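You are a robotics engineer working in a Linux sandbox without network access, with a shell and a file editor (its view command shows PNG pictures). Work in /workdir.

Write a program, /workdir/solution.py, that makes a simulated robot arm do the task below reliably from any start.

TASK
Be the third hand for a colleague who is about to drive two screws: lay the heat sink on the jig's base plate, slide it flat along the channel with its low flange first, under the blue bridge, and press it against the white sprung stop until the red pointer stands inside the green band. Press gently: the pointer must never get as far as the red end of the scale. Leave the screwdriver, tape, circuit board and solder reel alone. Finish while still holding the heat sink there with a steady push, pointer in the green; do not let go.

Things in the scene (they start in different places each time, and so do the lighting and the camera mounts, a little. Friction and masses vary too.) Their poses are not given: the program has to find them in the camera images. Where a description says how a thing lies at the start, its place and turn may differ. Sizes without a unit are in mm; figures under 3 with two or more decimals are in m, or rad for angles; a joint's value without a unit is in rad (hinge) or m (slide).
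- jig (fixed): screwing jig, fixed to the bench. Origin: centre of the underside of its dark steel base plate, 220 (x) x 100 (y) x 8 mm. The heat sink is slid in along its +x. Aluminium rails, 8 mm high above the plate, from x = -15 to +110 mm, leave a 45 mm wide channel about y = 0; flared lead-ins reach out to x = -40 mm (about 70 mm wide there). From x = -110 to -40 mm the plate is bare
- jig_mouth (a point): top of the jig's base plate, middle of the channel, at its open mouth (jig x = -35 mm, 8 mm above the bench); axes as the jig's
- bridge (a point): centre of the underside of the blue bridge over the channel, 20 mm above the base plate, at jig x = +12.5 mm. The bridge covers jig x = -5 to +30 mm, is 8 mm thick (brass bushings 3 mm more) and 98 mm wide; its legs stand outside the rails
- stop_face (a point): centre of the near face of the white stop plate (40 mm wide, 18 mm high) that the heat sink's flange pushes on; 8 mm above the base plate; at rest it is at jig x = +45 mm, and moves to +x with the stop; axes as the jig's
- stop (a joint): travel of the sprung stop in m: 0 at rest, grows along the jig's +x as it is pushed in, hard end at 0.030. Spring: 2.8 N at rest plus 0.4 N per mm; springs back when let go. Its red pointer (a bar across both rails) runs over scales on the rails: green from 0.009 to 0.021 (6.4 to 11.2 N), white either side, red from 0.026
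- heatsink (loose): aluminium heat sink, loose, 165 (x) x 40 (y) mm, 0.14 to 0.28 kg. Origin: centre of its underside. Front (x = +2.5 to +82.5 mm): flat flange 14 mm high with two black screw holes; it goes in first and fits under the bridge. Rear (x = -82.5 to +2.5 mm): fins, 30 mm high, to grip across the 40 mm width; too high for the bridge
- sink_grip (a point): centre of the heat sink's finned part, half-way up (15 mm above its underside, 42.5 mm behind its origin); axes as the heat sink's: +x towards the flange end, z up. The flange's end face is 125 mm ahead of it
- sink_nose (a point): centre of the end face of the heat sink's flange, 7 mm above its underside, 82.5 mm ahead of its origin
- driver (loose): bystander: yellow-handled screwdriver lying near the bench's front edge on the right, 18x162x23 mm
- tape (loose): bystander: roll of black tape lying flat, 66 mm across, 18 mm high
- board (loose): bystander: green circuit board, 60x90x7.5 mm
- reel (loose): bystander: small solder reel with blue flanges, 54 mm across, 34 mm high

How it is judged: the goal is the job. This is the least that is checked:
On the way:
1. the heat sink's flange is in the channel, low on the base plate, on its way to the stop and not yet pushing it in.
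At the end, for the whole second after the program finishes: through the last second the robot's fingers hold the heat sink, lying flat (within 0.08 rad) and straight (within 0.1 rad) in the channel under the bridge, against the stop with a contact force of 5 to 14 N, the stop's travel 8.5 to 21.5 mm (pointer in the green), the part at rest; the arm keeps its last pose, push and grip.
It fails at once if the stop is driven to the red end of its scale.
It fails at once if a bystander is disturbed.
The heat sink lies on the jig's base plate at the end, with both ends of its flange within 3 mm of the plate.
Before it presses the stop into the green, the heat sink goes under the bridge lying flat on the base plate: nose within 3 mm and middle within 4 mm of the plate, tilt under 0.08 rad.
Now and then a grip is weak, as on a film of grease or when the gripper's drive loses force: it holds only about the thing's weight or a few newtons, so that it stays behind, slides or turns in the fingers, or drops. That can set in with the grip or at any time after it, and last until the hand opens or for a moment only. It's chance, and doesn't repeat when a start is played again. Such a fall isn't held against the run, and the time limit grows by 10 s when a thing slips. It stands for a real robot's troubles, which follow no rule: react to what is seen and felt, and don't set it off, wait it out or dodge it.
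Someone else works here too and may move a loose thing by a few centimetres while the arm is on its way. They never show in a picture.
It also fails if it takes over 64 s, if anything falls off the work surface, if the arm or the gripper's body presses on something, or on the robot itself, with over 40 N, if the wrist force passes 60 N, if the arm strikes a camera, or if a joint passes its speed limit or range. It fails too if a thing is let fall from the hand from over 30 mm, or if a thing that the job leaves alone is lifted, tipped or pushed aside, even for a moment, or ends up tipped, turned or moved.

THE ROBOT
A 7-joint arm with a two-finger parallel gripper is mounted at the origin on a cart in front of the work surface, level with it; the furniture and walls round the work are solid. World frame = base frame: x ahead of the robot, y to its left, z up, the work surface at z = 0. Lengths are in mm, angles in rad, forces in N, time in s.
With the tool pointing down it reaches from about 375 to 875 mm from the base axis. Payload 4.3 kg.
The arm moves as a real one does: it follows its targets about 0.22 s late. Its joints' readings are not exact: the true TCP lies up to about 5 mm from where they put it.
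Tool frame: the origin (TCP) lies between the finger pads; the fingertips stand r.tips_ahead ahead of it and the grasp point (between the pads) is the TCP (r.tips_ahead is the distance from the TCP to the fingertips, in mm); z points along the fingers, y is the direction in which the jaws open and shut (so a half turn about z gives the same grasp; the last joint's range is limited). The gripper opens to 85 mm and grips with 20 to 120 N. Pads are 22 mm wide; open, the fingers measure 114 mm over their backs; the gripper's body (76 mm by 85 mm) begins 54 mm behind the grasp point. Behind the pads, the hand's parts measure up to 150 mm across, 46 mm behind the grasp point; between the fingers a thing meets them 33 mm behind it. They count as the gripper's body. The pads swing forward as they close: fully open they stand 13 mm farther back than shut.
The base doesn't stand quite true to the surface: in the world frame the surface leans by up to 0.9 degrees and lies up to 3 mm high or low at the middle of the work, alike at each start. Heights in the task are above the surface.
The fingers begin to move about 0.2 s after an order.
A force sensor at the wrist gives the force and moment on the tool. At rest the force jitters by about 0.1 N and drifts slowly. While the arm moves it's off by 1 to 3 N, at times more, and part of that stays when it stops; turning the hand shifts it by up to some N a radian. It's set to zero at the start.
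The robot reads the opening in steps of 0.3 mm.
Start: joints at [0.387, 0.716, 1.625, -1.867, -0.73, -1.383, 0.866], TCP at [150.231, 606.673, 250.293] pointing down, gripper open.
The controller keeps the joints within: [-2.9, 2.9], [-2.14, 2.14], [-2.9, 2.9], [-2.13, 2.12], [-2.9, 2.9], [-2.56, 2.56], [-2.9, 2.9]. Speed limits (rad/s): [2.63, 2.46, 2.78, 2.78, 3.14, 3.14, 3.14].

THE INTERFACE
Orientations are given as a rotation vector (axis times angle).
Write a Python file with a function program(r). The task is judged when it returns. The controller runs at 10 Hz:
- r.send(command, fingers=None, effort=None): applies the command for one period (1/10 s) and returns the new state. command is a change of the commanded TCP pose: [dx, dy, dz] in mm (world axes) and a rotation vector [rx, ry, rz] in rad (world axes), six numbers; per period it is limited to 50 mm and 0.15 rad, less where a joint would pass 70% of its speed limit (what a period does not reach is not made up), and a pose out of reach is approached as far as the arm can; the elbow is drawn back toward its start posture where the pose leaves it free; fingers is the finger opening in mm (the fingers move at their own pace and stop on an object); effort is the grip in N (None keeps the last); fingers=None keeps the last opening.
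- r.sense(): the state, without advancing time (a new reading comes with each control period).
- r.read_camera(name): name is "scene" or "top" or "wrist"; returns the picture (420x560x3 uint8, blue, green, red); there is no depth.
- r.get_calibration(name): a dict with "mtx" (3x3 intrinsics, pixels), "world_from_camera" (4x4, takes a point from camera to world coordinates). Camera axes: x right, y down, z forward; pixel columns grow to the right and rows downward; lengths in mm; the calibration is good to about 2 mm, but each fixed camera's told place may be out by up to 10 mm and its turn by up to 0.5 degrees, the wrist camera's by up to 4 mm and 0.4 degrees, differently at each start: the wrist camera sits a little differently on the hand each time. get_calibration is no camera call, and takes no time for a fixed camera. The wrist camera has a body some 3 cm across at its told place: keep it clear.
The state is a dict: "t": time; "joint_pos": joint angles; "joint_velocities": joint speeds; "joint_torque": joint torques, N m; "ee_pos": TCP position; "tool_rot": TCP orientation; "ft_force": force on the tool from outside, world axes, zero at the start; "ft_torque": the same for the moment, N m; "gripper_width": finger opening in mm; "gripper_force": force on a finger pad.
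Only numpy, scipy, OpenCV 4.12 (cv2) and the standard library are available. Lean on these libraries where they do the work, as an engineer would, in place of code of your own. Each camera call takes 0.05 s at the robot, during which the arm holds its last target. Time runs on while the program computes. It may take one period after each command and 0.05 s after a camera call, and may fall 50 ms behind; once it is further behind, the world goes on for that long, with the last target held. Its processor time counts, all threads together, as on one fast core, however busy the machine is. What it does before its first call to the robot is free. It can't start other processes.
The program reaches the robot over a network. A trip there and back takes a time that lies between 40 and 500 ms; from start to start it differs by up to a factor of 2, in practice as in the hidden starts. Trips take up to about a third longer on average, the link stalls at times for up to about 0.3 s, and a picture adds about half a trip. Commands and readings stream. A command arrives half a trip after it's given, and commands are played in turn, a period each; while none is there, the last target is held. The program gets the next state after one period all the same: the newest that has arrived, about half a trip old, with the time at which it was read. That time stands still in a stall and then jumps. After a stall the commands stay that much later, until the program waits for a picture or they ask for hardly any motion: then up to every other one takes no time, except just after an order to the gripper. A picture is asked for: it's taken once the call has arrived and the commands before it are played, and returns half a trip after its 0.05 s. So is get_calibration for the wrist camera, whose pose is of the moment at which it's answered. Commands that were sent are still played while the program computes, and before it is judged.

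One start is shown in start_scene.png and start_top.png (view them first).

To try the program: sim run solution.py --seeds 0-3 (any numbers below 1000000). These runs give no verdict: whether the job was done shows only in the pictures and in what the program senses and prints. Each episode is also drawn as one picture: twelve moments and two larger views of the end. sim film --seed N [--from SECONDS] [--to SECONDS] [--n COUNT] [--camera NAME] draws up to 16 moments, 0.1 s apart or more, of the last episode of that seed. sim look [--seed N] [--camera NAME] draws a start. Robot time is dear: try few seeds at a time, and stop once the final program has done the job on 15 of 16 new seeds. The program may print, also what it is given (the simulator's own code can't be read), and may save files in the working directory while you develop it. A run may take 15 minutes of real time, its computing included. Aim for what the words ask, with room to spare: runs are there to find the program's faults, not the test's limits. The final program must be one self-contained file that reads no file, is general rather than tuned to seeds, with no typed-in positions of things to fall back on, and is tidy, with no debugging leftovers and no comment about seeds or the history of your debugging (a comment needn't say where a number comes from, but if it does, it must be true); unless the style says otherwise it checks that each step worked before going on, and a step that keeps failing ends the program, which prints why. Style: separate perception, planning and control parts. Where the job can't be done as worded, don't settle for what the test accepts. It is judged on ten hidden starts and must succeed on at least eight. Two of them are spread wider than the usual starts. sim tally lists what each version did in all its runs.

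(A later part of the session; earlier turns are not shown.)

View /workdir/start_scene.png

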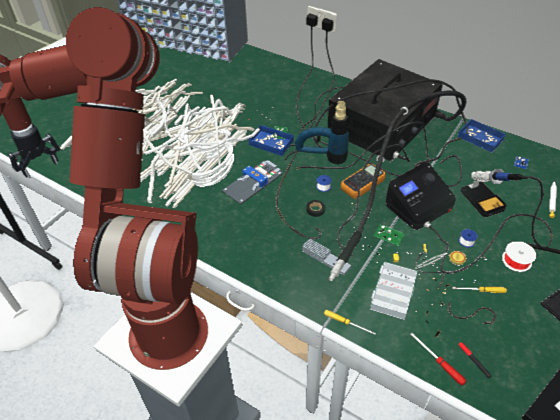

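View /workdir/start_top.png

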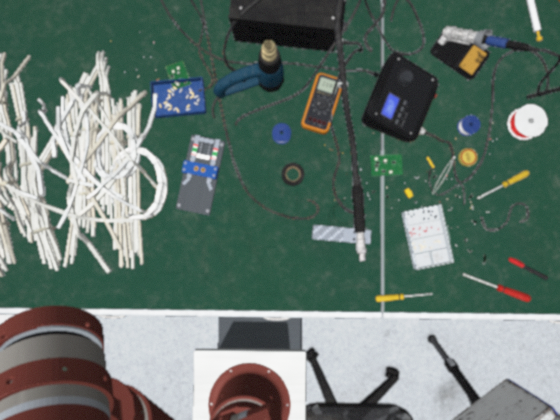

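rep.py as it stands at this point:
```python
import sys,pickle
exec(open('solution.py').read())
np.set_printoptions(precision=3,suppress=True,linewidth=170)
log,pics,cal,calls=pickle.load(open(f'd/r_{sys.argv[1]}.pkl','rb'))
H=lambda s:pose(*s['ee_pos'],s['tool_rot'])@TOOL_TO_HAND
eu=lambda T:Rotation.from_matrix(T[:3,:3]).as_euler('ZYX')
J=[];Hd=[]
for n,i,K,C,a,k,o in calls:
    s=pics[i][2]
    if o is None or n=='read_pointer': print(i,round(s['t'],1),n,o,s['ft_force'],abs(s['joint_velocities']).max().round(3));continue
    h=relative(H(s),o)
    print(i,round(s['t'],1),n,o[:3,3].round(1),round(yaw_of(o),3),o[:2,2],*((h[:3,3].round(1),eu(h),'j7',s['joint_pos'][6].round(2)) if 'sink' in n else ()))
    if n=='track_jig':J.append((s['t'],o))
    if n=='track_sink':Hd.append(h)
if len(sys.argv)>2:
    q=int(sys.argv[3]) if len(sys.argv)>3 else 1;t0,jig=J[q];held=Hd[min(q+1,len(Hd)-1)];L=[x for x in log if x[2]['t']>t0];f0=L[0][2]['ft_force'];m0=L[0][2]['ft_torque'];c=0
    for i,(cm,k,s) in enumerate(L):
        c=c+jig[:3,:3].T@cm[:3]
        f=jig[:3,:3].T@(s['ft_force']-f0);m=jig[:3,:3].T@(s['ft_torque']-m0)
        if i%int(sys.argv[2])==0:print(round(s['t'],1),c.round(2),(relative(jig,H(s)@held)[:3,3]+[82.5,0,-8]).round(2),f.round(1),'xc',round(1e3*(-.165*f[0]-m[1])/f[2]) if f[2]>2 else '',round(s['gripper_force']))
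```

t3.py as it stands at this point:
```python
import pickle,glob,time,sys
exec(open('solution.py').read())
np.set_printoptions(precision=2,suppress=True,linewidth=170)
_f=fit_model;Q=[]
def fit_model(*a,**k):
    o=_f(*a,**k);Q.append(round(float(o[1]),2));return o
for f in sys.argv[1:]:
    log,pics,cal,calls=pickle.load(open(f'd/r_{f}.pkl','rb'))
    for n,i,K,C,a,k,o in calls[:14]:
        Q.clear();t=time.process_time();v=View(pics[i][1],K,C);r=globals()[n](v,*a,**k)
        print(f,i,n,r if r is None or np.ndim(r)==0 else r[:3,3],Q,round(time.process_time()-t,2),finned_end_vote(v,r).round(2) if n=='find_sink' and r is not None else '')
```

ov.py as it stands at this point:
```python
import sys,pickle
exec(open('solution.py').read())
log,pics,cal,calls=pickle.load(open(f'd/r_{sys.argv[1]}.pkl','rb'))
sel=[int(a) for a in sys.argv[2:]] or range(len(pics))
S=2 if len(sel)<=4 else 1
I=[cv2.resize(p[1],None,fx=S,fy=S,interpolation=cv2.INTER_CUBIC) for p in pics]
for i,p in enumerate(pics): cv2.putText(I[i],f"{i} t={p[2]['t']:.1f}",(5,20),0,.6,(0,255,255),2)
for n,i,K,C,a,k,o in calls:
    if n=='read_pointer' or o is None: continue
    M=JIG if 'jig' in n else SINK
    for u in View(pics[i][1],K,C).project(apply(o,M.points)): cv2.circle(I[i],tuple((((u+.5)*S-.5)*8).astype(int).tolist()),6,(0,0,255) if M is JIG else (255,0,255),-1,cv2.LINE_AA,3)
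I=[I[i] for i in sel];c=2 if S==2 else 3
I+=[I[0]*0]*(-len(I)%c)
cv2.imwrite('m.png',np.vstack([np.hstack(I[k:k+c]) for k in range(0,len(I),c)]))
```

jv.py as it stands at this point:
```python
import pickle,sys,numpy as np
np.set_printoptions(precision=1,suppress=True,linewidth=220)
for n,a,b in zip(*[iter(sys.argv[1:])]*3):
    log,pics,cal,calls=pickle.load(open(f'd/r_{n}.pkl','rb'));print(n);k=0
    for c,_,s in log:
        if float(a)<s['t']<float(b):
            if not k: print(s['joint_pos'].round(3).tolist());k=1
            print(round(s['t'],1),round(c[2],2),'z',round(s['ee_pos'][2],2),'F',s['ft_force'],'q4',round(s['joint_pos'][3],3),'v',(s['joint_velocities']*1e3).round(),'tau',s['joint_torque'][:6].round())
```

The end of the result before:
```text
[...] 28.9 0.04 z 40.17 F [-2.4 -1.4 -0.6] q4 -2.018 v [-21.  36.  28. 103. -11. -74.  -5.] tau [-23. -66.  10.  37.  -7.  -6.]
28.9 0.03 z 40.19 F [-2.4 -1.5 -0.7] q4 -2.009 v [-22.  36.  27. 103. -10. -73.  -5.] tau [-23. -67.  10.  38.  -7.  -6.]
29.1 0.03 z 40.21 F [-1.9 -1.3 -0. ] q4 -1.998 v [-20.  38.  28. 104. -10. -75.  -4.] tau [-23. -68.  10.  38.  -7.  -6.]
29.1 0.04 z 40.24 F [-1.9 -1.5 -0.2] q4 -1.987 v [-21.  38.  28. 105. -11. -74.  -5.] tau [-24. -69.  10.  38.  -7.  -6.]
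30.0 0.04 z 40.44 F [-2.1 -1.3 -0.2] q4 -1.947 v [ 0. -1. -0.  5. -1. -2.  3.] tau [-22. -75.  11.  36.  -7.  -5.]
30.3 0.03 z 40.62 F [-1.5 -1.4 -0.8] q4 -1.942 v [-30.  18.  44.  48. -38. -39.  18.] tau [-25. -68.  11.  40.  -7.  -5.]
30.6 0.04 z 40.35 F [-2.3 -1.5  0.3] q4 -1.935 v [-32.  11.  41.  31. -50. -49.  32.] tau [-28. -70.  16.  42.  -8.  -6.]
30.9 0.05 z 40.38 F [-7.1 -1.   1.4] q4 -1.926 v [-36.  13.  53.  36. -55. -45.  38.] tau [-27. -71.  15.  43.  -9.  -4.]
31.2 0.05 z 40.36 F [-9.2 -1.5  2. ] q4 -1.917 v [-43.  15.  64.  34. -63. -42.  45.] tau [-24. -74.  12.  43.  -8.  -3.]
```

```bash
cd /workdir; sim run dev.py --seeds 13-20 | tee out.txt
```

View /workdir/pics/film_17_12.png

```text
seed 13: ran (36.41 s, 1.33 s of it while the program computed)
  peaks (forces smoothed over 0.04 s; joint_speed as a share of its limit): {'wrist_N': 18.51, 'joint_speed': 0.62}; upsets: ['heatsink was moved 32 mm at 4.5 s']
  printed:
    LOG ea9b9
    holding: pointer at 15.2 mm, pushing with 10.5 N
seed 14: ran (41.42 s, 1.26 s of it while the program computed)
  peaks (forces smoothed over 0.04 s; joint_speed as a share of its limit): {'wrist_N': 16.68, 'joint_speed': 0.59}
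  printed:
    LOG 3f00f
    18.2 s: the heat sink slipped in the fingers
    holding: pointer at 15.2 mm, pushing with 10.0 N
seed 15: ran (30.24 s, 0.74 s of it while the program computed)
  peaks (forces smoothed over 0.04 s; joint_speed as a share of its limit): {'wrist_N': 11.38, 'joint_speed': 0.67}
  printed:
    LOG f873a
    holding: pointer at 15.3 mm, pushing with 10.6 N
seed 16: ran (30.72 s, 0.95 s of it while the program computed)
  peaks (forces smoothed over 0.04 s; joint_speed as a share of its limit): {'wrist_N': 24.12, 'joint_speed': 0.59}; upsets: ['heatsink was moved 20 mm at 4.6 s']
  printed:
    LOG 6c71e
    holding: pointer at 15.3 mm, pushing with 11.6 N
seed 17: ran (36.28 s, 1.02 s of it while the program computed)
  peaks (forces smoothed over 0.04 s; joint_speed as a share of its limit): {'wrist_N': 16.11, 'joint_speed': 0.68}
  printed:
    LOG 61892
    holding: pointer at 14.9 mm, pushing with 10.4 N
seed 18: ran (29.79 s, 0.97 s of it while the program computed)
  peaks (forces smoothed over 0.04 s; joint_speed as a share of its limit): {'wrist_N': 15.93, 'joint_speed': 0.55}; upsets: ['heatsink was moved 35 mm at 7.5 s']
  printed:
    LOG 2475a
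    holding: pointer at 15.5 mm, pushing with 11.2 N
seed 19: ran (31.31 s, 0.94 s of it while the program computed)
  peaks (forces smoothed over 0.04 s; joint_speed as a share of its limit): {'wrist_N': 42.16, 'joint_speed': 0.48}
  printed:
    LOG 7db4b
    holding: pointer at 15.2 mm, pushing with 11.0 N
seed 20: ran (34.19 s, 0.9 s of it while the program computed)
  peaks (forces smoothed over 0.04 s; joint_speed as a share of its limit): {'wrist_N': 23.57, 'joint_speed': 0.62}; upsets: ['heatsink was moved 26 mm at 6.4 s']
  printed:
    LOG 45a11
    holding: pointer at 15.1 mm, pushing with 10.2 N
seed 13 drawn, picture: /workdir/pics/film_25_13.png
seed 14 drawn, picture: /workdir/pics/film_25_14.png
seed 15 drawn, picture: /workdir/pics/film_25_15.png
seed 16 drawn, picture: /workdir/pics/film_25_16.png
seed 17 drawn, picture: /workdir/pics/film_25_17.png
seed 18 drawn, picture: /workdir/pics/film_25_18.png
seed 19 drawn, picture: /workdir/pics/film_25_19.png
seed 20 drawn, picture: /workdir/pics/film_25_20.png
8 run
```

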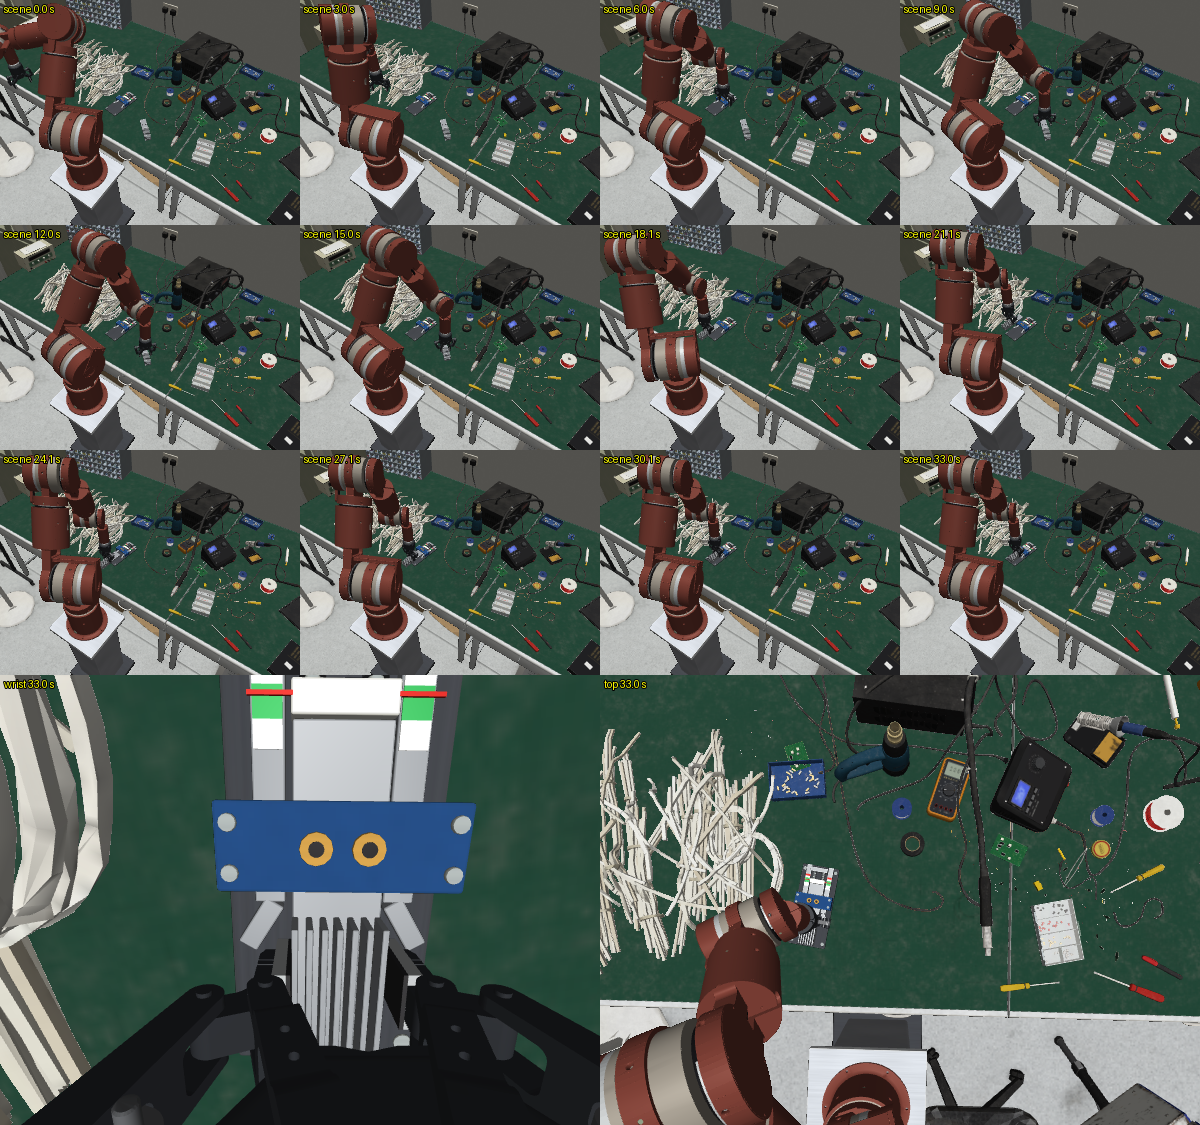

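```bash
cd /workdir; cat > pk.py <<'E'
import pickle,sys,numpy as np
for n in sys.argv[1:]:
    log,pics,cal,calls=pickle.load(open(f'd/r_{n}.pkl','rb'));S=[x[2] for x in log]+[x[2] for x in pics];S.sort(key=lambda s:s['t'])
    F=np.array([np.linalg.norm(s['ft_force']) for s in S]);T=np.array([s['t'] for s in S]);Q=np.array([s['joint_pos'] for s in S])
    print(n,'peak',F.max().round(),T[F.argmax()].round(1),'last9s',F[T>T[-1]-9].max().round(),'Fend',S[-1]['ft_force'].round(1),'j7',Q[:,6].min().round(2),Q[:,6].max().round(2),'j4',Q[:,3].min().round(3),'end',Q[-1,2:4].round(2))
E
python3 pk.py $(grep LOG out.txt | awk '{print $2}'); python3 rep.py 3f00f|head -12; python3 jv.py 7db4b 23 40; python3 t3.py 3f00f; python3 ov.py 3f00f 3 4 5 6 7 8
```

View /workdir/m.png

```text
ea9b9 peak 12.0 35.0 last9s 12.0 Fend [-8.7  3.   7.6] j7 0.42 2.74 j4 -2.125 end [ 0.5  -1.91]
3f00f peak 16.0 26.0 last9s 10.0 Fend [-9.9 -1.4  2.2] j7 0.2 2.89 j4 -2.124 end [ 0.35 -1.91]
f873a peak 11.0 28.3 last9s 11.0 Fend [-9.7  2.2  3.4] j7 -0.43 0.99 j4 -2.122 end [ 0.09 -1.92]
6c71e peak 20.0 28.6 last9s 20.0 Fend [-13.4   1.9  14.3] j7 -0.5 0.97 j4 -2.122 end [ 0.68 -1.89]
61892 peak 16.0 19.0 last9s 10.0 Fend [-9.2 -0.1  2.8] j7 -0.11 2.89 j4 -2.125 end [ 0.02 -1.92]
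2475a peak 12.0 28.4 last9s 12.0 Fend [-9.4  2.1  6.7] j7 0.54 1.21 j4 -2.122 end [ 0.43 -1.93]
7db4b peak 42.0 16.2 last9s 12.0 Fend [-10.4   1.5   5.1] j7 0.48 2.67 j4 -2.122 end [ 0.35 -1.94]
45a11 peak 24.0 14.8 last9s 8.0 Fend [-7.3 -1.5  2.3] j7 -1.06 0.98 j4 -2.123 end [ 0.11 -1.92]
1 4.5 find_jig [584.1 162.9   3.9] 0.224 [-0.008 -0.005]
2 8.5 find_sink [628.5 -85.3   4.7] -2.935 [-0.004 -0.012] [  34.    -1.8 -145. ] [ 3.125  0.007 -0.01 ] j7 0.29
3 13.4 find_sink [632.7 -84.2   4.4] -2.934 [-0.009 -0.006] [ 12.5  -0.  -70.3] [ 0.     0.003 -0.   ] j7 2.89
4 15.3 find_sink [631.8 -84.3   4.1] -2.938 [-0.019 -0.003] [ 19.1  -0.4 -28.9] [-0.003  0.008  0.003] j7 2.89
6 20.7 find_sink [632.7 -84.3   4.6] -2.936 [-0.009 -0.   ] [  18.5    0.2 -136.2] [-0.002 -0.001  0.004] j7 2.89
7 22.7 find_sink [632.4 -83.4   3.4] -2.935 [-0.009 -0.   ] [ 17.9  -0.9 -71.7] [ 0.001 -0.     0.005] j7 2.89
8 24.5 find_sink [632.8 -83.9   4.3] -2.936 [-0.016 -0.002] [ 16.6   0.7 -27.1] [0.    0.007 0.005] j7 2.89
9 27.2 track_sink [631.7 -83.5  54.8] -2.932 [-0.005 -0.004] [ 16.6   0.  -27.2] [0.003 0.    0.   ] j7 2.89
10 31.8 track_sink [478.5 138.4  56.1] 0.223 [ 0.006 -0.002] [ 16.4   0.  -27.4] [0.001 0.    0.   ] j7 0.46
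10 31.8 track_jig [584.  163.3   3.8] 0.227 [-0.008 -0.005]
11 33.5 track_sink [477.5 138.6  16.5] 0.228 [ 0.006 -0.002] [ 16.5   0.  -27.4] [0.002 0.    0.   ] j7 0.47
11 33.5 track_jig [583.9 162.8   3.2] 0.226 [-0.005 -0.004]
7db4b
[0.377, 0.619, 0.297, -2.117, -0.39, -0.453, 1.181]
23.1 -0.73 z 44.94 F [ 0.3 -0.6 -2.6] q4 -2.117 v [ 4. -0. -5.  0.  0.  4.  0.] tau [ 25. -59. -16.  24.  -7.   6.]
23.1 -0.81 z 44.78 F [ 0.4 -0.5 -2.5] q4 -2.117 v [  8.   7. -12.   0.  -0.  10.  -0.] tau [ 26. -59. -17.  23.  -5.   6.]
23.3 -0.81 z 44.28 F [ 0.2 -0.7 -2.4] q4 -2.117 v [ 13.  13. -19.   1.  -0.  14.   0.] tau [ 26. -61. -17.  21.  -3.   6.]
23.3 -0.73 z 43.75 F [ 0.3 -0.4 -2.6] q4 -2.117 v [ 16.  16. -22.  -1.   0.  16.   0.] tau [ 26. -62. -16.  20.   0.   6.]
23.5 -0.58 z 42.86 F [ 0.8 -0.7 -2.4] q4 -2.117 v [ 19.  16. -26.  -0.   0.  19. -13.] tau [ 25. -63. -16.  18.   6.   6.]
23.6 -0.37 z 42.09 F [ 0.4 -0.7 -3. ] q4 -2.117 v [ 18.  16. -26.   1.  34.  20. -14.] tau [ 24. -64. -16.  16.   6.   5.]
23.7 -0.13 z 41.31 F [ 0.2 -0.4 -2.7] q4 -2.117 v [ 17.  14. -24.   0.  23.  17. -12.] tau [ 24. -65. -15.  14.   5.   5.]
23.8 0.0 z 40.77 F [ 0.6 -0.6 -2.3] q4 -2.117 v [ 15.  13. -20.   0.  10.  15.  -9.] tau [ 23. -66. -15.  12.   5.   5.]
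23.9 0.0 z 40.22 F [ 0.3 -0.8 -2.8] q4 -2.117 v [  9.   7. -12.   0.  10.  10.  -6.] tau [ 23. -67. -15.  10.   6.   5.]
24.0 0.0 z 39.95 F [ 0.4 -0.6 -2.7] q4 -2.117 v [ 4.  4. -7. -1.  6.  5. -4.] tau [ 23. -67. -15.   8.   5.   5.]
24.1 -0.15 z 39.87 F [ 0.4 -0.6 -2.6] q4 -2.117 v [ 0.  1. -2.  1.  2.  2. -2.] tau [ 23. -66. -15.   6.   6.   5.]
24.2 -0.15 z 39.86 F [ 0.4 -0.5 -2.6] q4 -2.117 v [-1.  0. -1. -0.  2.  1. -1.] tau [ 24. -65. -16.   4.   6.   5.]
24.3 -0.15 z 39.86 F [ 0.4 -0.5 -2.6] q4 -2.117 v [-0.  1. -0.  0.  0. -1. -6.] tau [ 16. -59. -15.   7.   5.   5.]
24.4 -0.15 z 39.59 F [ 0.5 -0.8 -2.8] q4 -2.117 v [  0.   9.  -1.   1.   0.   1. -11.] tau [ -0. -60. -12.  14.   5.   3.]
24.5 -0.15 z 39.04 F [ 0.6 -0.6 -2.7] q4 -2.117 v [  1.  13.  -1.  -0.  -0.  -0. -13.] tau [-22. -63.  -8.  27.   4.   1.]
24.6 -0.15 z 38.46 F [-0.  -0.3 -1.1] q4 -2.117 v [-19.  12.  -0.  11.   1.  -0. -15.] tau [-32. -65.  -2.  40.   2.  -3.]
24.7 -0.13 z 38.42 F [ 0.3 -0.2 -1.5] q4 -2.114 v [-36.  10.   0.  41.  -0. -12. -15.] tau [-27. -65.   5.  38.   1.  -7.]
24.8 -0.14 z 38.72 F [ 0.6 -0.8 -2.3] q4 -2.11 v [-38.  10.   1.  41.   0. -37. -15.] tau [-22. -64.  13.  32.  -1.  -5.]
24.9 -0.14 z 38.79 F [ 0.4 -0.7 -2.5] q4 -2.107 v [-32.  10.  16.  26.   0. -18. -15.] tau [-21. -64.  14.  32.  -4.  -5.]
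24.9 0.01 z 38.65 F [ 0.1 -0.5 -1.6] q4 -2.105 v [-26.  12.  23.  21.   1. -18. -15.] tau [-21. -65.  11.  34.  -6.  -6.]
25.0 0.02 z 38.46 F [-0.4 -0.4 -0.6] q4 -2.103 v [-21.  10.  16.  22.  -7. -19. -15.] tau [-23. -64.   9.  35.  -8.  -5.]
25.2 0.03 z 38.38 F [-0.1 -0.5 -0.9] q4 -2.1 v [-31.  14.  11.  35. -16. -26. -28.] tau [-31. -61.  12.  38.  -7.  -6.]
25.2 0.03 z 38.37 F [ 0.3 -0.4 -0.9] q4 -2.096 v [-43.  17.  15.  47.  -8. -35. -25.] tau [-24. -64.  11.  35.  -7.  -5.]
25.4 0.03 z 38.35 F [-0.2 -0.6 -0.8] q4 -2.091 v [-41.  15.  17.  40.  -6. -27. -29.] tau [-26. -64.  11.  35.  -7.  -6.]
25.5 0.03 z 38.32 F [-0.6 -0.1 -0.8] q4 -2.087 v [-55.  19.  23.  54.  -9. -48. -41.] tau [-30. -61.  12.  39.  -7.  -6.]
25.5 0.03 z 38.35 F [-0.5 -0.7 -0.8] q4 -2.082 v [-65.  24.  28.  70.  -9. -53. -47.] tau [-29. -61.  12.  39.  -7.  -6.]
25.7 0.03 z 38.41 F [-0.4 -0.4 -0.5] q4 -2.073 v [-72.  27.  29.  79. -10. -55. -51.] tau [-25. -64.  11.  36.  -7.  -6.]
25.8 0.03 z 38.4 F [ 0.1 -0.7 -0.3] q4 -2.065 v [-72.  28.  29.  76. -10. -57. -52.] tau [-24. -66.  11.  35.  -7.  -6.]
25.9 0.03 z 38.38 F [-0.2 -0.6 -0. ] q4 -2.058 v [-70.  27.  29.  75.  -9. -60. -52.] tau [-24. -66.  11.  36.  -7.  -6.]
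26.0 0.03 z 38.41 F [-0.7 -0.3 -0.1] q4 -2.05 v [-67.  27.  30.  78.  -9. -59. -53.] tau [-24. -66.  11.  37.  -7.  -6.]
26.1 0.03 z 38.46 F [-0.1 -0.3 -0.4] q4 -2.043 v [-67.  28.  30.  79.  -9. -60. -52.] tau [-25. -66.  11.  37.  -7.  -6.]
26.2 0.03 z 38.52 F [-0.2 -0.3 -0.8] q4 -2.034 v [-68.  28.  29.  80. -10. -60. -53.] tau [-24. -67.  11.  37.  -7.  -6.]
26.3 0.03 z 38.54 F [-0.2 -0.5 -0.4] q4 -2.026 v [-65.  31.  29.  80.  -9. -61. -53.] tau [-24. -67.  11.  37.  -7.  -6.]
27.1 0.03 z 38.6 F [ 0.9 -0.8  0.9] q4 -1.988 v [ 1.  1.  2.  3. -0. -3. -0.] tau [-23. -74.  12.  38.  -7.  -6.]
27.4 0.02 z 38.93 F [-0.2 -0.2 -0.9] q4 -1.985 v [-29.  13.  13.  36.   0. -26. -17.] tau [-26. -65.  12.  39.  -8.  -6.]
27.6 0.02 z 38.66 F [-0.5 -0.3  0.2] q4 -1.977 v [-26.  12.  11.  31.  -2. -32. -19.] tau [-25. -69.  12.  40.  -7.  -6.]
27.9 0.04 z 38.67 F [-4.8  0.4  3.8] q4 -1.97 v [-28.  13.  16.  33. -13. -28. -16.] tau [-27. -68.  11.  41.  -9.  -5.]
28.2 0.08 z 38.72 F [-6.8  0.8  1.7] q4 -1.962 v [-33.  13.  24.  33. -17. -29. -10.] tau [-27. -69.  11.  41.  -9.  -5.]
28.5 0.1 z 38.75 F [-7.5  1.2  3. ] q4 -1.955 v [-37.  13.  28.  29. -23. -28.  -6.] tau [-28. -69.  11.  42.  -9.  -5.]
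3f00f 1 find_jig [584.08 162.87   3.88] [0.99] 0.16 
3f00f 2 find_sink [628.48 -85.26   4.75] [0.58, 0.58, 0.94] 0.18 0.84
3f00f 3 find_sink [632.71 -84.18   4.35] [0.98] 0.02 0.86
3f00f 4 find_sink [631.82 -84.35   4.12] [0.85] 0.02 0.91
3f00f 6 find_sink [632.75 -84.32   4.64] [0.24, 0.61, 1.0] 0.17 0.73
3f00f 7 find_sink [632.36 -83.44   3.4 ] [1.0] 0.02 0.87
3f00f 8 find_sink [632.82 -83.94   4.29] [0.84] 0.02 0.91
3f00f 9 track_sink [631.71 -83.48  54.79] [1.0] 0.02 
3f00f 10 track_sink [478.52 138.38  56.1 ] [0.94] 0.02 
3f00f 10 track_jig [583.95 163.27   3.77] [0.94] 0.02 
3f00f 11 track_sink [477.49 138.6   16.49] [1.0] 0.02 
3f00f 11 track_jig [583.92 162.85   3.22] [1.0] 0.02 
3f00f 12 track_jig [583.75 162.81   3.92] [0.98] 0.02 
3f00f 12 track_sink [541.59 153.1   11.81] [1.0] 0.02
```

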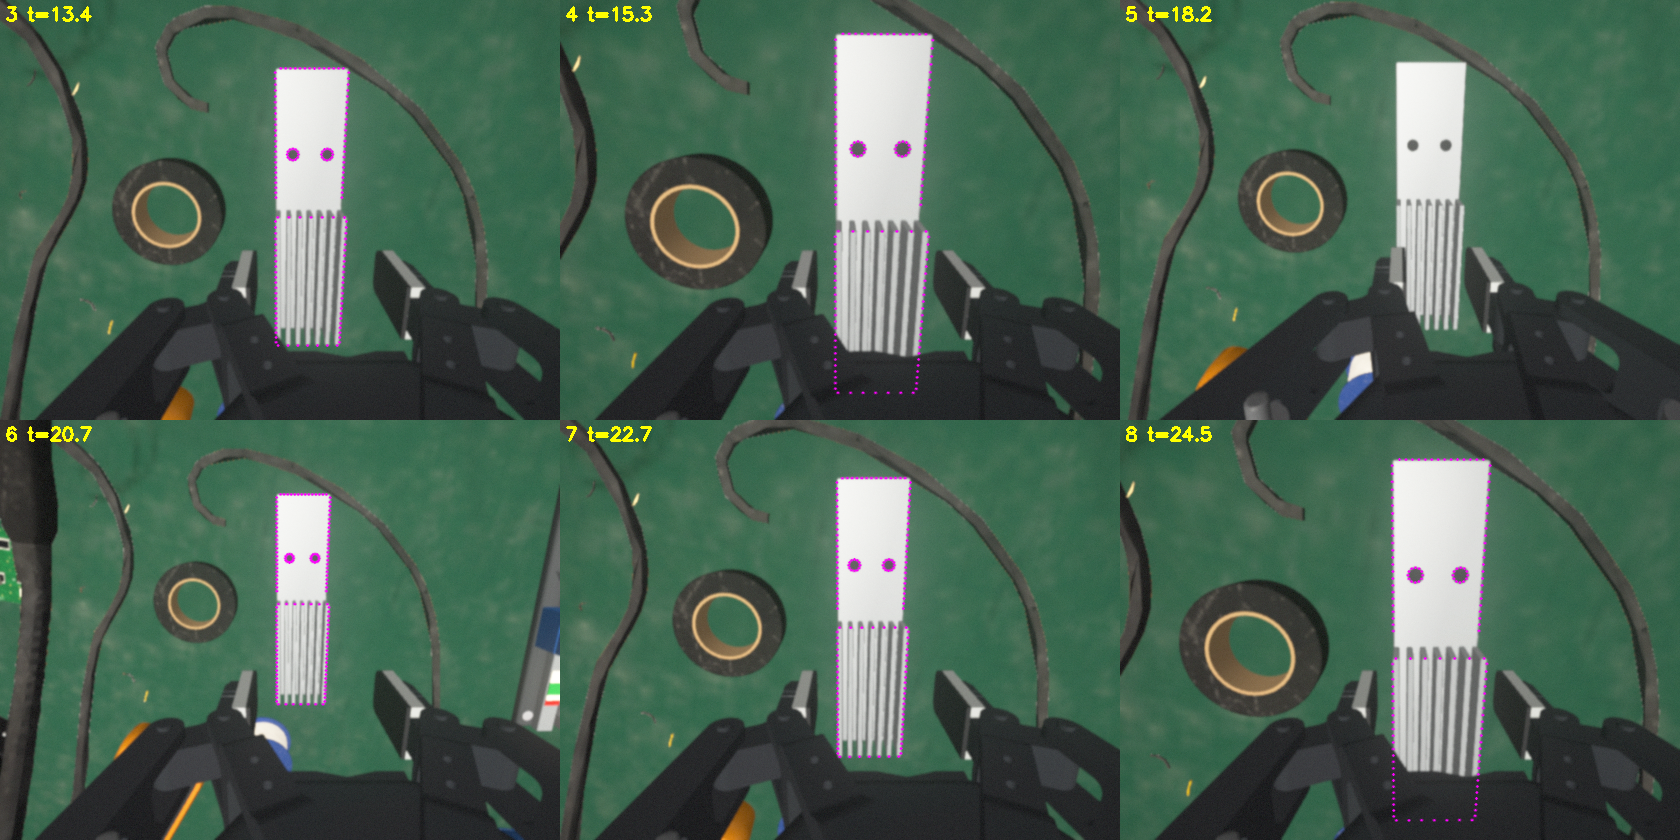

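```bash
cd /workdir; sed -i "s/'q4',round(s\['joint_pos'\]\[3\],3)/'w',round(s['gripper_width'],1),round(s['gripper_force']),_.get('fingers')/" jv.py; python3 jv.py 7db4b 14.6 17 45a11 13.6 15.8 f873a 12 15 3f00f 15.3 18.3; python3 rep.py 7db4b | head -6;  python3 rep.py 6c71e 2 | tail -16
```

```text
7db4b
[-0.387, 0.704, 0.373, -1.969, -0.473, -0.542, 2.664]
14.7 0.0 z 31.78 F [-0.7 -0.7 -0.3] w 57.0 0 48.0 v [-0. -1.  9.  0. -3.  1.  3.] tau [-17. -76.   9.  -4.  -7.   5.]
14.8 0.0 z 31.77 F [-0.9 -0.8 -0.2] w 57.0 0 44.0 v [-0. -0. -1. -0. -0. -0.  2.] tau [-25. -74.  11.  -5.  -7.   5.]
14.8 0.0 z 31.77 F [-0.9 -0.8 -0.3] w 57.0 0 42.0 v [ 0. -1.  1.  0. -1.  0.  2.] tau [-26. -74.  11.  -5.  -7.   5.]
15.0 0.0 z 31.81 F [-0.8 -0.4 -0.4] w 53.5 0 41.0 v [-17.   0.   9.  -1.  -9.   0.   8.] tau [-25. -73.  14.  -7.  -7.   5.]
15.1 0.0 z 31.79 F [-2.7  0.8  0.7] w 44.9 1 40.0 v [-12.  -0.   9. -10. -10.  13.   8.] tau [-22. -72.  12.  -7.  -7.   5.]
15.2 0.0 z 31.64 F [-0.5 -0.4 -0.4] w 43.9 0 30.0 v [-11.  -1.   8.  -9.  -9.   1.   9.] tau [-22. -72.  12.  -4.  -7.   4.]
15.3 0.0 z 31.54 F [-1.   0.2  0.5] w 41.9 0 None v [ -6.   0.   7.  -3. -10.  -0.  10.] tau [-23. -73.  12.  -4.  -8.   4.]
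15.3 0.0 z 31.53 F [-2.6  0.7  0.6] w 41.7 1 None v [ -4.   1.   7.  -4. -13.  12.  10.] tau [-23. -73.  12.  -4.  -8.   4.]
15.3 0.0 z 31.53 F [-2.6  0.7  0.6] w 41.7 1 None v [ -4.   1.   7.  -4. -13.  12.  10.] tau [-23. -73.  12.  -4.  -8.   4.]
15.9 0.0 z 31.51 F [-10.5   2.3  36.1] w 39.7 20 None v [-5. -1.  6. -2. -6. -1.  4.] tau [-23. -77.  13.  -5.  -8.   2.]
16.1 2.57 z 31.49 F [-11.1   2.2  38.5] w 39.7 21 None v [-2. -0.  3. -1. -3.  1.  2.] tau [-23. -77.  13.  -5.  -8.   2.]
16.1 7.21 z 31.49 F [-11.9   2.4  40.3] w 39.7 21 None v [-1.  0.  3. -1. -2.  1.  3.] tau [-24. -77.  14.  -6.  -8.   2.]
16.2 10.43 z 31.46 F [-10.7  -0.4  35.8] w 39.7 20 None v [-9. -1.  9. -3. -1. -2.  1.] tau [ -27. -101.   17.   -6.   -7.    0.]
16.4 11.57 z 31.67 F [-1.  -0.5 -3.2] w 39.7 21 None v [-28. -19.  38.  -4.  -0. -19.  -0.] tau [ -30. -158.   23.   -5.   -1.   -6.]
16.4 10.43 z 33.25 F [-0.5 -0.7 -3.2] w 39.7 21 None v [ -43.  -66.   74.   -2.    4. -104.  -55.] tau [ -32. -189.   21.   -3.    8.   -9.]
16.6 7.21 z 42.15 F [-0.2 -0.5 -3.2] w 39.7 21 None v [ -80. -189.  122.   -1.  144. -197.  -84.] tau [ -33. -188.   19.    1.    8.   -6.]
16.6 2.57 z 49.41 F [-0.4 -0.7 -3.6] w 39.7 21 None v [ -91. -226.  133.   -0.  141. -203.  -88.] tau [ -30. -158.   17.    7.    5.   -6.]
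16.8 0.0 z 65.35 F [-0.1 -0.9 -2.4] w 39.7 21 None v [ -92. -210.  127.   -0.  112. -199.  -82.] tau [-22. -99.  11.  23.   6.  -6.]
16.9 0.0 z 74.04 F [-1.2 -0.8 -2.4] w 39.7 21 None v [ -72. -147.   99.    1.   89. -153.  -58.] tau [-17. -74.   8.  35.   4.  -5.]
45a11
[-0.7, 0.657, 0.373, -2.101, -0.505, -0.469, -0.996]
13.6 0.0 z 31.41 F [ 0.6  0.4 -0.1] w 53.5 0 40.0 v [-0.  0. -1.  0. -1.  0.  0.] tau [ 23. -67. -14.  -9.  -7.   5.]
13.7 0.0 z 31.41 F [ 0.5  0.3 -0. ] w 46.7 0 30.0 v [-0.  1. -0.  0. -0. -0. -1.] tau [ 23. -67. -14.  -9.  -7.   5.]
13.8 0.0 z 31.41 F [ 1.3 -0.5  2. ] w 42.9 1 None v [-1. -1. -1.  3. -4. 17. -0.] tau [ 23. -67. -14.  -9.  -7.   5.]
13.9 0.0 z 31.41 F [ 1.4 -0.3  0.5] w 41.2 0 None v [-1. -1.  1.  3. -1.  1. -0.] tau [ 23. -67. -14.  -9.  -7.   5.]
14.0 0.0 z 31.42 F [0.9 0.3 0. ] w 40.4 0 None v [ 1.  1. -1. -6.  2. -3. -1.] tau [ 23. -67. -14.  -9.  -7.   5.]
14.4 0.0 z 31.45 F [-2.1  3.1 23.2] w 39.7 19 None v [ 0. -0.  1. -1. -0. -0. -1.] tau [ 23. -67. -14.  -9.  -7.   5.]
14.5 2.57 z 31.45 F [-2.   3.  23.2] w 39.7 19 None v [ 1.  0. -0.  0.  1.  0. -1.] tau [ 23. -67. -14.  -9.  -7.   5.]
14.6 7.21 z 31.45 F [-2.   3.2 23.2] w 39.7 19 None v [ 0. -0.  1. -1.  1.  1.  0.] tau [ 23. -67. -14.  -9.  -7.   5.]
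14.7 10.43 z 31.45 F [-2.1  3.1 23.1] w 39.7 19 None v [0. 1. 1. 0. 0. 0. 0.] tau [ 23. -68. -14.  -9.  -7.   5.]
14.8 11.57 z 31.45 F [-2.   3.1 23.2] w 39.7 19 None v [ 0. -1.  0. -0. -0. -1.  0.] tau [   8. -108.   -3.   -9.   -4.    2.]
14.9 10.43 z 31.68 F [ 0.2  0.2 -2.7] w 39.7 21 None v [ -0. -22.   3.  -2.   0.   0.  -5.] tau [ -21. -159.   18.   -9.    4.   -6.]
15.0 7.21 z 36.13 F [ 0.8 -0.3 -3.5] w 39.7 21 None v [ -72. -143.  130.    0.  145. -214.  -89.] tau [ -51. -205.   35.   -8.   11.   -8.]
15.1 2.57 z 40.92 F [ 0.7  0.  -2.2] w 39.7 21 None v [-113. -205.  184.   -0.  182. -232. -108.] tau [ -46. -191.   26.   -6.    7.   -6.]
15.2 0.0 z 56.5 F [ 0.9  0.3 -2.1] w 39.7 21 None v [-145. -262.  189.    0.  161. -229. -122.] tau [ -25. -121.    7.    6.    6.   -7.]
15.3 0.0 z 65.47 F [ 1.2  0.3 -2.5] w 39.7 21 None v [-129. -233.  152.    0.  156. -221. -113.] tau [-17. -85.   5.  16.   6.  -6.]
15.7 0.0 z 81.9 F [ 0.9  0.2 -2.5] w 39.7 21 None v [ -1.  -0.   9.  24.  15. -23. -13.] tau [ -22. -100.   12.   35.    5.   -5.]
15.8 0.0 z 82.23 F [ 0.9  0.3 -2.2] w 39.7 21 None v [  0.  -0.   7.   4.   8. -10.  -5.] tau [ -24. -109.   13.   35.    5.   -5.]
f873a
[-1.123, 0.832, 1.184, -1.942, -0.909, -1.037, -0.33]
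12.0 0.0 z 82.72 F [-0.5  0.   0.5] w 57.0 0 None v [ -65.  187.  116.   -0. -201.  -87. -609.] tau [ -17. -110.   26.    1.   -7.   -5.]
12.3 0.0 z 75.93 F [ 0.1 -0.1  0.4] w 57.0 0 None v [ -8.   1.  18.  -1. -25. -21. -71.] tau [-21. -91.  31.   6.  -8.  -5.]
12.5 0.0 z 76.46 F [ 0.4 -0.2  0.4] w 57.0 0 None v [ -1.   0.  10.  -2. -12.  -8. -26.] tau [-23. -84.  31.   9.  -7.  -5.]
12.6 0.0 z 76.73 F [ 0.4 -0.3  0.4] w 57.0 0 None v [-4.  1. 10.  0. -7. -8. -8.] tau [-26. -73.  32.  10.  -8.  -6.]
12.9 -1.72 z 76.29 F [ 0.3 -0.3  0.3] w 57.0 0 None v [-5.  6.  4. -1. -3. -2.  0.] tau [-22. -82.  30.  11.  -8.  -5.]
13.1 -4.51 z 76.22 F [ 0.3 -0.3  0.4] w 57.0 0 None v [-0. -0.  0.  1. -2. -3.  0.] tau [-23. -78.  32.  10.  -8.  -5.]
13.1 -5.58 z 76.18 F [ 0.3 -0.3  0.4] w 57.0 0 None v [ -1.   6.  -0.  -0. -16.   0.  18.] tau [-25. -66.  31.   7.  -9.  -5.]
13.2 -4.51 z 75.48 F [ 0.4 -0.6  0.6] w 57.0 0 None v [ -5.  33.   0.   1. -56.  -0.  32.] tau [-25. -54.  19.  -6. -10.  -1.]
13.3 -1.72 z 73.24 F [ 0.2 -0.9  0.7] w 57.0 0 None v [ -4.  64.  -8. -33. -89.   5.  40.] tau [-24. -58.  -3. -12.  -9.   7.]
13.4 -1.19 z 68.97 F [ 0.4 -0.4  0.2] w 57.0 0 None v [ -3.  77. -58. -53. -91.  84.  42.] tau [-24. -73.  -5.  -6.  -8.   6.]
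13.6 -3.33 z 62.86 F [-0.1 -0.5 -0.5] w 57.0 0 None v [ -3.  62. -67. -37. -71.  45.  33.] tau [-24. -92.   9.  -0.  -7.   5.]
13.6 -4.81 z 59.38 F [ 0.1 -0.3 -0.1] w 57.0 0 None v [ -3.  37. -32. -15. -50.  24.  26.] tau [-22. -94.  13.  -1.  -8.   6.]
13.7 -5.34 z 57.73 F [ 0.3 -0.4  0. ] w 57.0 0 None v [  0.  25.  -9.  -4. -52.  26.  29.] tau [-17. -75.   5.  -4.  -9.   6.]
13.8 -4.81 z 56.04 F [ 0.2 -0.3  0.4] w 57.0 0 None v [ -0.  44. -31.  -8. -78.  33.  37.] tau [ -1. -57.  -2.  -6.  -9.   6.]
13.9 -3.33 z 51.99 F [0.2 0.2 0.3] w 57.0 0 None v [  0.  77. -61. -12. -98.  40.  45.] tau [ 26. -59.   0.  -6.  -9.   6.]
14.1 -1.19 z 46.6 F [-0.1 -0.1  0.4] w 57.0 0 None v [  26.   92.  -68.  -11. -102.   41.   46.] tau [ 34. -74.   6.  -5.  -8.   6.]
14.1 0.0 z 42.08 F [ 0.3  0.  -0.3] w 57.0 0 None v [ 39.  86. -54.  -8. -93.  37.  43.] tau [ 27. -88.   8.  -5.  -8.   5.]
14.2 0.0 z 37.83 F [ 0.4 -0.4  0.5] w 57.0 0 None v [ 34.  59. -32.  -4. -69.  26.  31.] tau [  19. -100.    9.   -5.   -7.    5.]
14.5 0.0 z 34.83 F [ 0.5 -0.2  0.4] w 57.0 0 None v [ -0.   0.  -0.  -2. -12.  -1.   6.] tau [ 19. -82.   7.  -6.  -8.   5.]
14.9 0.0 z 34.24 F [ 0.3 -0.4  0.5] w 57.0 0 48.0 v [ 0.  5.  0. -1. -2. -1.  1.] tau [ 10. -82.  12.  -6.  -8.   4.]
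15.0 0.0 z 34.09 F [ 0.5 -0.3  0.3] w 57.0 0 44.0 v [ 1.  2.  1.  0. -0.  2. -1.] tau [  8. -82.  13.  -6.  -8.   4.]
3f00f
[-0.064, 0.888, 0.019, -1.506, -0.014, -0.739, 2.893]
15.4 0.0 z 33.08 F [ 0.3  0.2 -0.1] w 57.0 0 48.0 v [-1. -1.  0. -1.  0. -0. -1.] tau [ 24. -96. -23.   3.   4.   5.]
15.5 0.0 z 33.07 F [0.4 0.2 0.1] w 57.0 0 44.0 v [ 0. -1. -0.  1. -0.  0.  0.] tau [ 24. -94. -23.   2.   4.   5.]
15.6 0.0 z 33.07 F [0.5 0.2 0. ] w 57.0 0 42.0 v [-1. -1. -1. -1. -1.  0.  0.] tau [ 24. -91. -23.   1.   4.   5.]
15.7 0.0 z 33.07 F [ 0.6  0.2 -0. ] w 51.2 0 41.0 v [-1.  1.  1.  1.  1.  1.  0.] tau [ 24. -89. -23.   1.   4.   5.]
15.8 0.0 z 32.83 F [ 0.3  0.5 -0. ] w 44.2 0 40.0 v [ 0.  4. -1. -1. -0.  0. -0.] tau [ 24. -94. -23.   0.   4.   5.]
15.9 0.0 z 32.67 F [ 0.3  0.4 -0.1] w 42.4 0 30.0 v [-0.  2.  0. -1.  1. -2. -0.] tau [ 24. -95. -23.  -0.   4.   5.]
16.0 0.0 z 32.58 F [ 0.1  0.5 -0.1] w 41.2 0 None v [ 1.  0. -0.  1. -0. -0.  1.] tau [ 24. -94. -23.  -1.   3.   5.]
16.1 0.0 z 32.58 F [ 0.3  0.4 -0. ] w 40.7 0 None v [ 0. -0.  0. -0.  0. -1.  0.] tau [ 24. -94. -22.  -1.   3.   6.]
16.1 0.0 z 32.58 F [ 0.3  0.4 -0. ] w 40.7 0 None v [ 0. -0.  0. -0.  0. -1.  0.] tau [ 24. -94. -22.  -1.   3.   6.]
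16.7 0.0 z 32.41 F [ 1.  -0.1  0.1] w 39.9 6 None v [-0. -0. -1. -4. -0. -1.  0.] tau [ 23. -94. -22.   2.   3.   5.]
16.8 2.57 z 32.37 F [ 0.9 -0.1  0.3] w 39.9 5 None v [ 0.  1. -0. -0. -0.  0. -1.] tau [ 23. -94. -22.   1.   3.   5.]
16.9 7.21 z 32.36 F [ 0.9 -0.1  0.3] w 39.9 5 None v [-1. -1. -1. -0.  1.  0.  1.] tau [ 23. -95. -22.   1.   3.   5.]
17.0 10.43 z 32.37 F [0.8 0.1 0.4] w 39.9 5 None v [ 0.  1.  0.  1. -0. -0.  0.] tau [  24. -116.  -22.    3.    3.    4.]
17.1 11.57 z 32.46 F [ 0.3  0.5 -0.7] w 39.9 5 None v [ -0. -10.  -0.   0.   0.  -1.  -0.] tau [  24. -182.  -22.    7.    3.   -5.]
17.2 10.43 z 35.11 F [ 0.8  0.  -0.8] w 39.9 5 None v [   1.  -77.   -1.    1.    0. -127.   -0.] tau [  24. -210.  -23.   14.    4.   -9.]
17.3 7.21 z 42.62 F [-0.   0.3 -0.6] w 39.9 4 None v [   0. -151.    0.   -1.    0. -166.   -0.] tau [  25. -196.  -23.   28.    5.   -6.]
17.4 2.57 z 53.67 F [ 0.1  0.7 -0.3] w 34.4 0 None v [  -1. -181.   -0.    3.    8. -170.    0.] tau [  25. -159.  -24.   49.    6.   -6.]
17.5 0.0 z 65.63 F [ 0.4  0.4 -0.2] w 30.1 0 None v [  -0. -160.   -1.   48.   13. -167.  -16.] tau [  25. -126.  -24.   51.    5.   -5.]
17.6 0.0 z 75.97 F [ 0.1 -0.2  0. ] w 30.1 0 None v [   0. -106.   -0.   56.    1. -121.   -5.] tau [  26. -107.  -24.   41.    5.   -5.]
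17.8 0.0 z 83.49 F [ 0.1  0.2 -0.2] w 30.1 0 None v [ -0.  -1.   0.   1.   0. -19.   1.] tau [  26. -134.  -24.   42.    5.   -5.]
17.9 0.0 z 83.49 F [ 0.2  0.3 -0.2] w 30.1 0 None v [ 0. -1. -0. -1. -0. -7.  0.] tau [  26. -139.  -24.   44.    5.   -5.]
1 4.6 find_jig [552.3 216.4   3.2] -0.22 [-0.011 -0.   ]
2 7.5 find_sink [ 534.1 -118.2    3.6] -2.354 [-0.015 -0.006] [  29.3   -2.4 -146.1] [-2.145  0.015  0.006] j7 0.48
3 12.5 find_sink [ 537.2 -122.1    3.5] -2.353 [-0.007  0.002] [ 17.5   4.2 -70.3] [ 0.002 -0.004 -0.002] j7 2.59
4 14.6 find_sink [ 538.  -120.8    3.2] -2.353 [-0.015 -0.003] [ 15.7   0.  -28.5] [-0.002  0.006  0.001] j7 2.66
5 17.5 track_sink [ 538.6 -123.5   54.6] -2.363 [-0.01  -0.002] [ 17.    2.8 -28.3] [-0.011  0.001 -0.   ] j7 2.63
6 20.9 track_sink [445.  239.1  54. ] -0.221 [ 0.002 -0.004] [ 16.9   2.8 -28.4] [-0.011  0.001  0.   ] j7 1.15
22.9 [ 0.5   0.15 -4.5 ] [-27.93  -0.24   3.06] [ 0.  -0.2 -0.2] xc  21
23.2 [ 0.5   0.15 -4.5 ] [-26.4    0.17   2.09] [ 0.1 -0.   0.1] xc  21
23.3 [ 2.94  0.15 -4.81] [-26.27   0.19   1.83] [ 0.2 -0.2  0. ] xc  21
23.6 [ 5.39  0.15 -5.13] [-26.07   0.23   1.82] [-0.  -0.3  0. ] xc  21
23.8 [ 7.83  0.15 -5.44] [-23.15   1.28   1.56] [-0.3 -0.2  0.3] xc  21
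23.9 [10.27  0.15 -5.75] [-21.52   0.9    1.01] [-0.   0.   0.7] xc  21
24.2 [15.42  0.15 -5.92] [-19.24   0.9    0.84] [-0.3 -0.3  1.8] xc  21
24.3 [23.28  0.15 -5.93] [-16.96   0.49   0.64] [-0.1 -0.1  2.3] xc 63 21
24.5 [31.14  0.15 -5.94] [-12.69  -0.14   0.46] [-0.9 -0.   2.6] xc 113 21
24.7 [39.    0.15 -5.94] [-4.61  0.32  0.41] [-0.2  0.   3.1] xc 69 21
24.9 [46.85  0.15 -5.94] [3.23 0.02 0.27] [-0.6 -0.4  3.1] xc 87 21
25.1 [54.71  0.15 -5.94] [11.21  0.04  0.41] [-0.7  0.1  2.9] xc 96 21
25.4 [62.57  0.15 -5.95] [19.07  0.01  0.41] [-1.  -0.5  2.9] xc 110 21
26.3 [70.89  0.14 -5.89] [39.11  0.92  0.3 ] [-2.   0.5 10.4] xc 23 22
27.0 [79.67  0.13 -5.76] [45.13  0.4   0.37] [-5.3  0.5  8.7] xc 18 22
27.6 [88.45  0.12 -5.5 ] [53.24  0.19  0.39] [-8.9  0.7 11.2] xc 7 22
```

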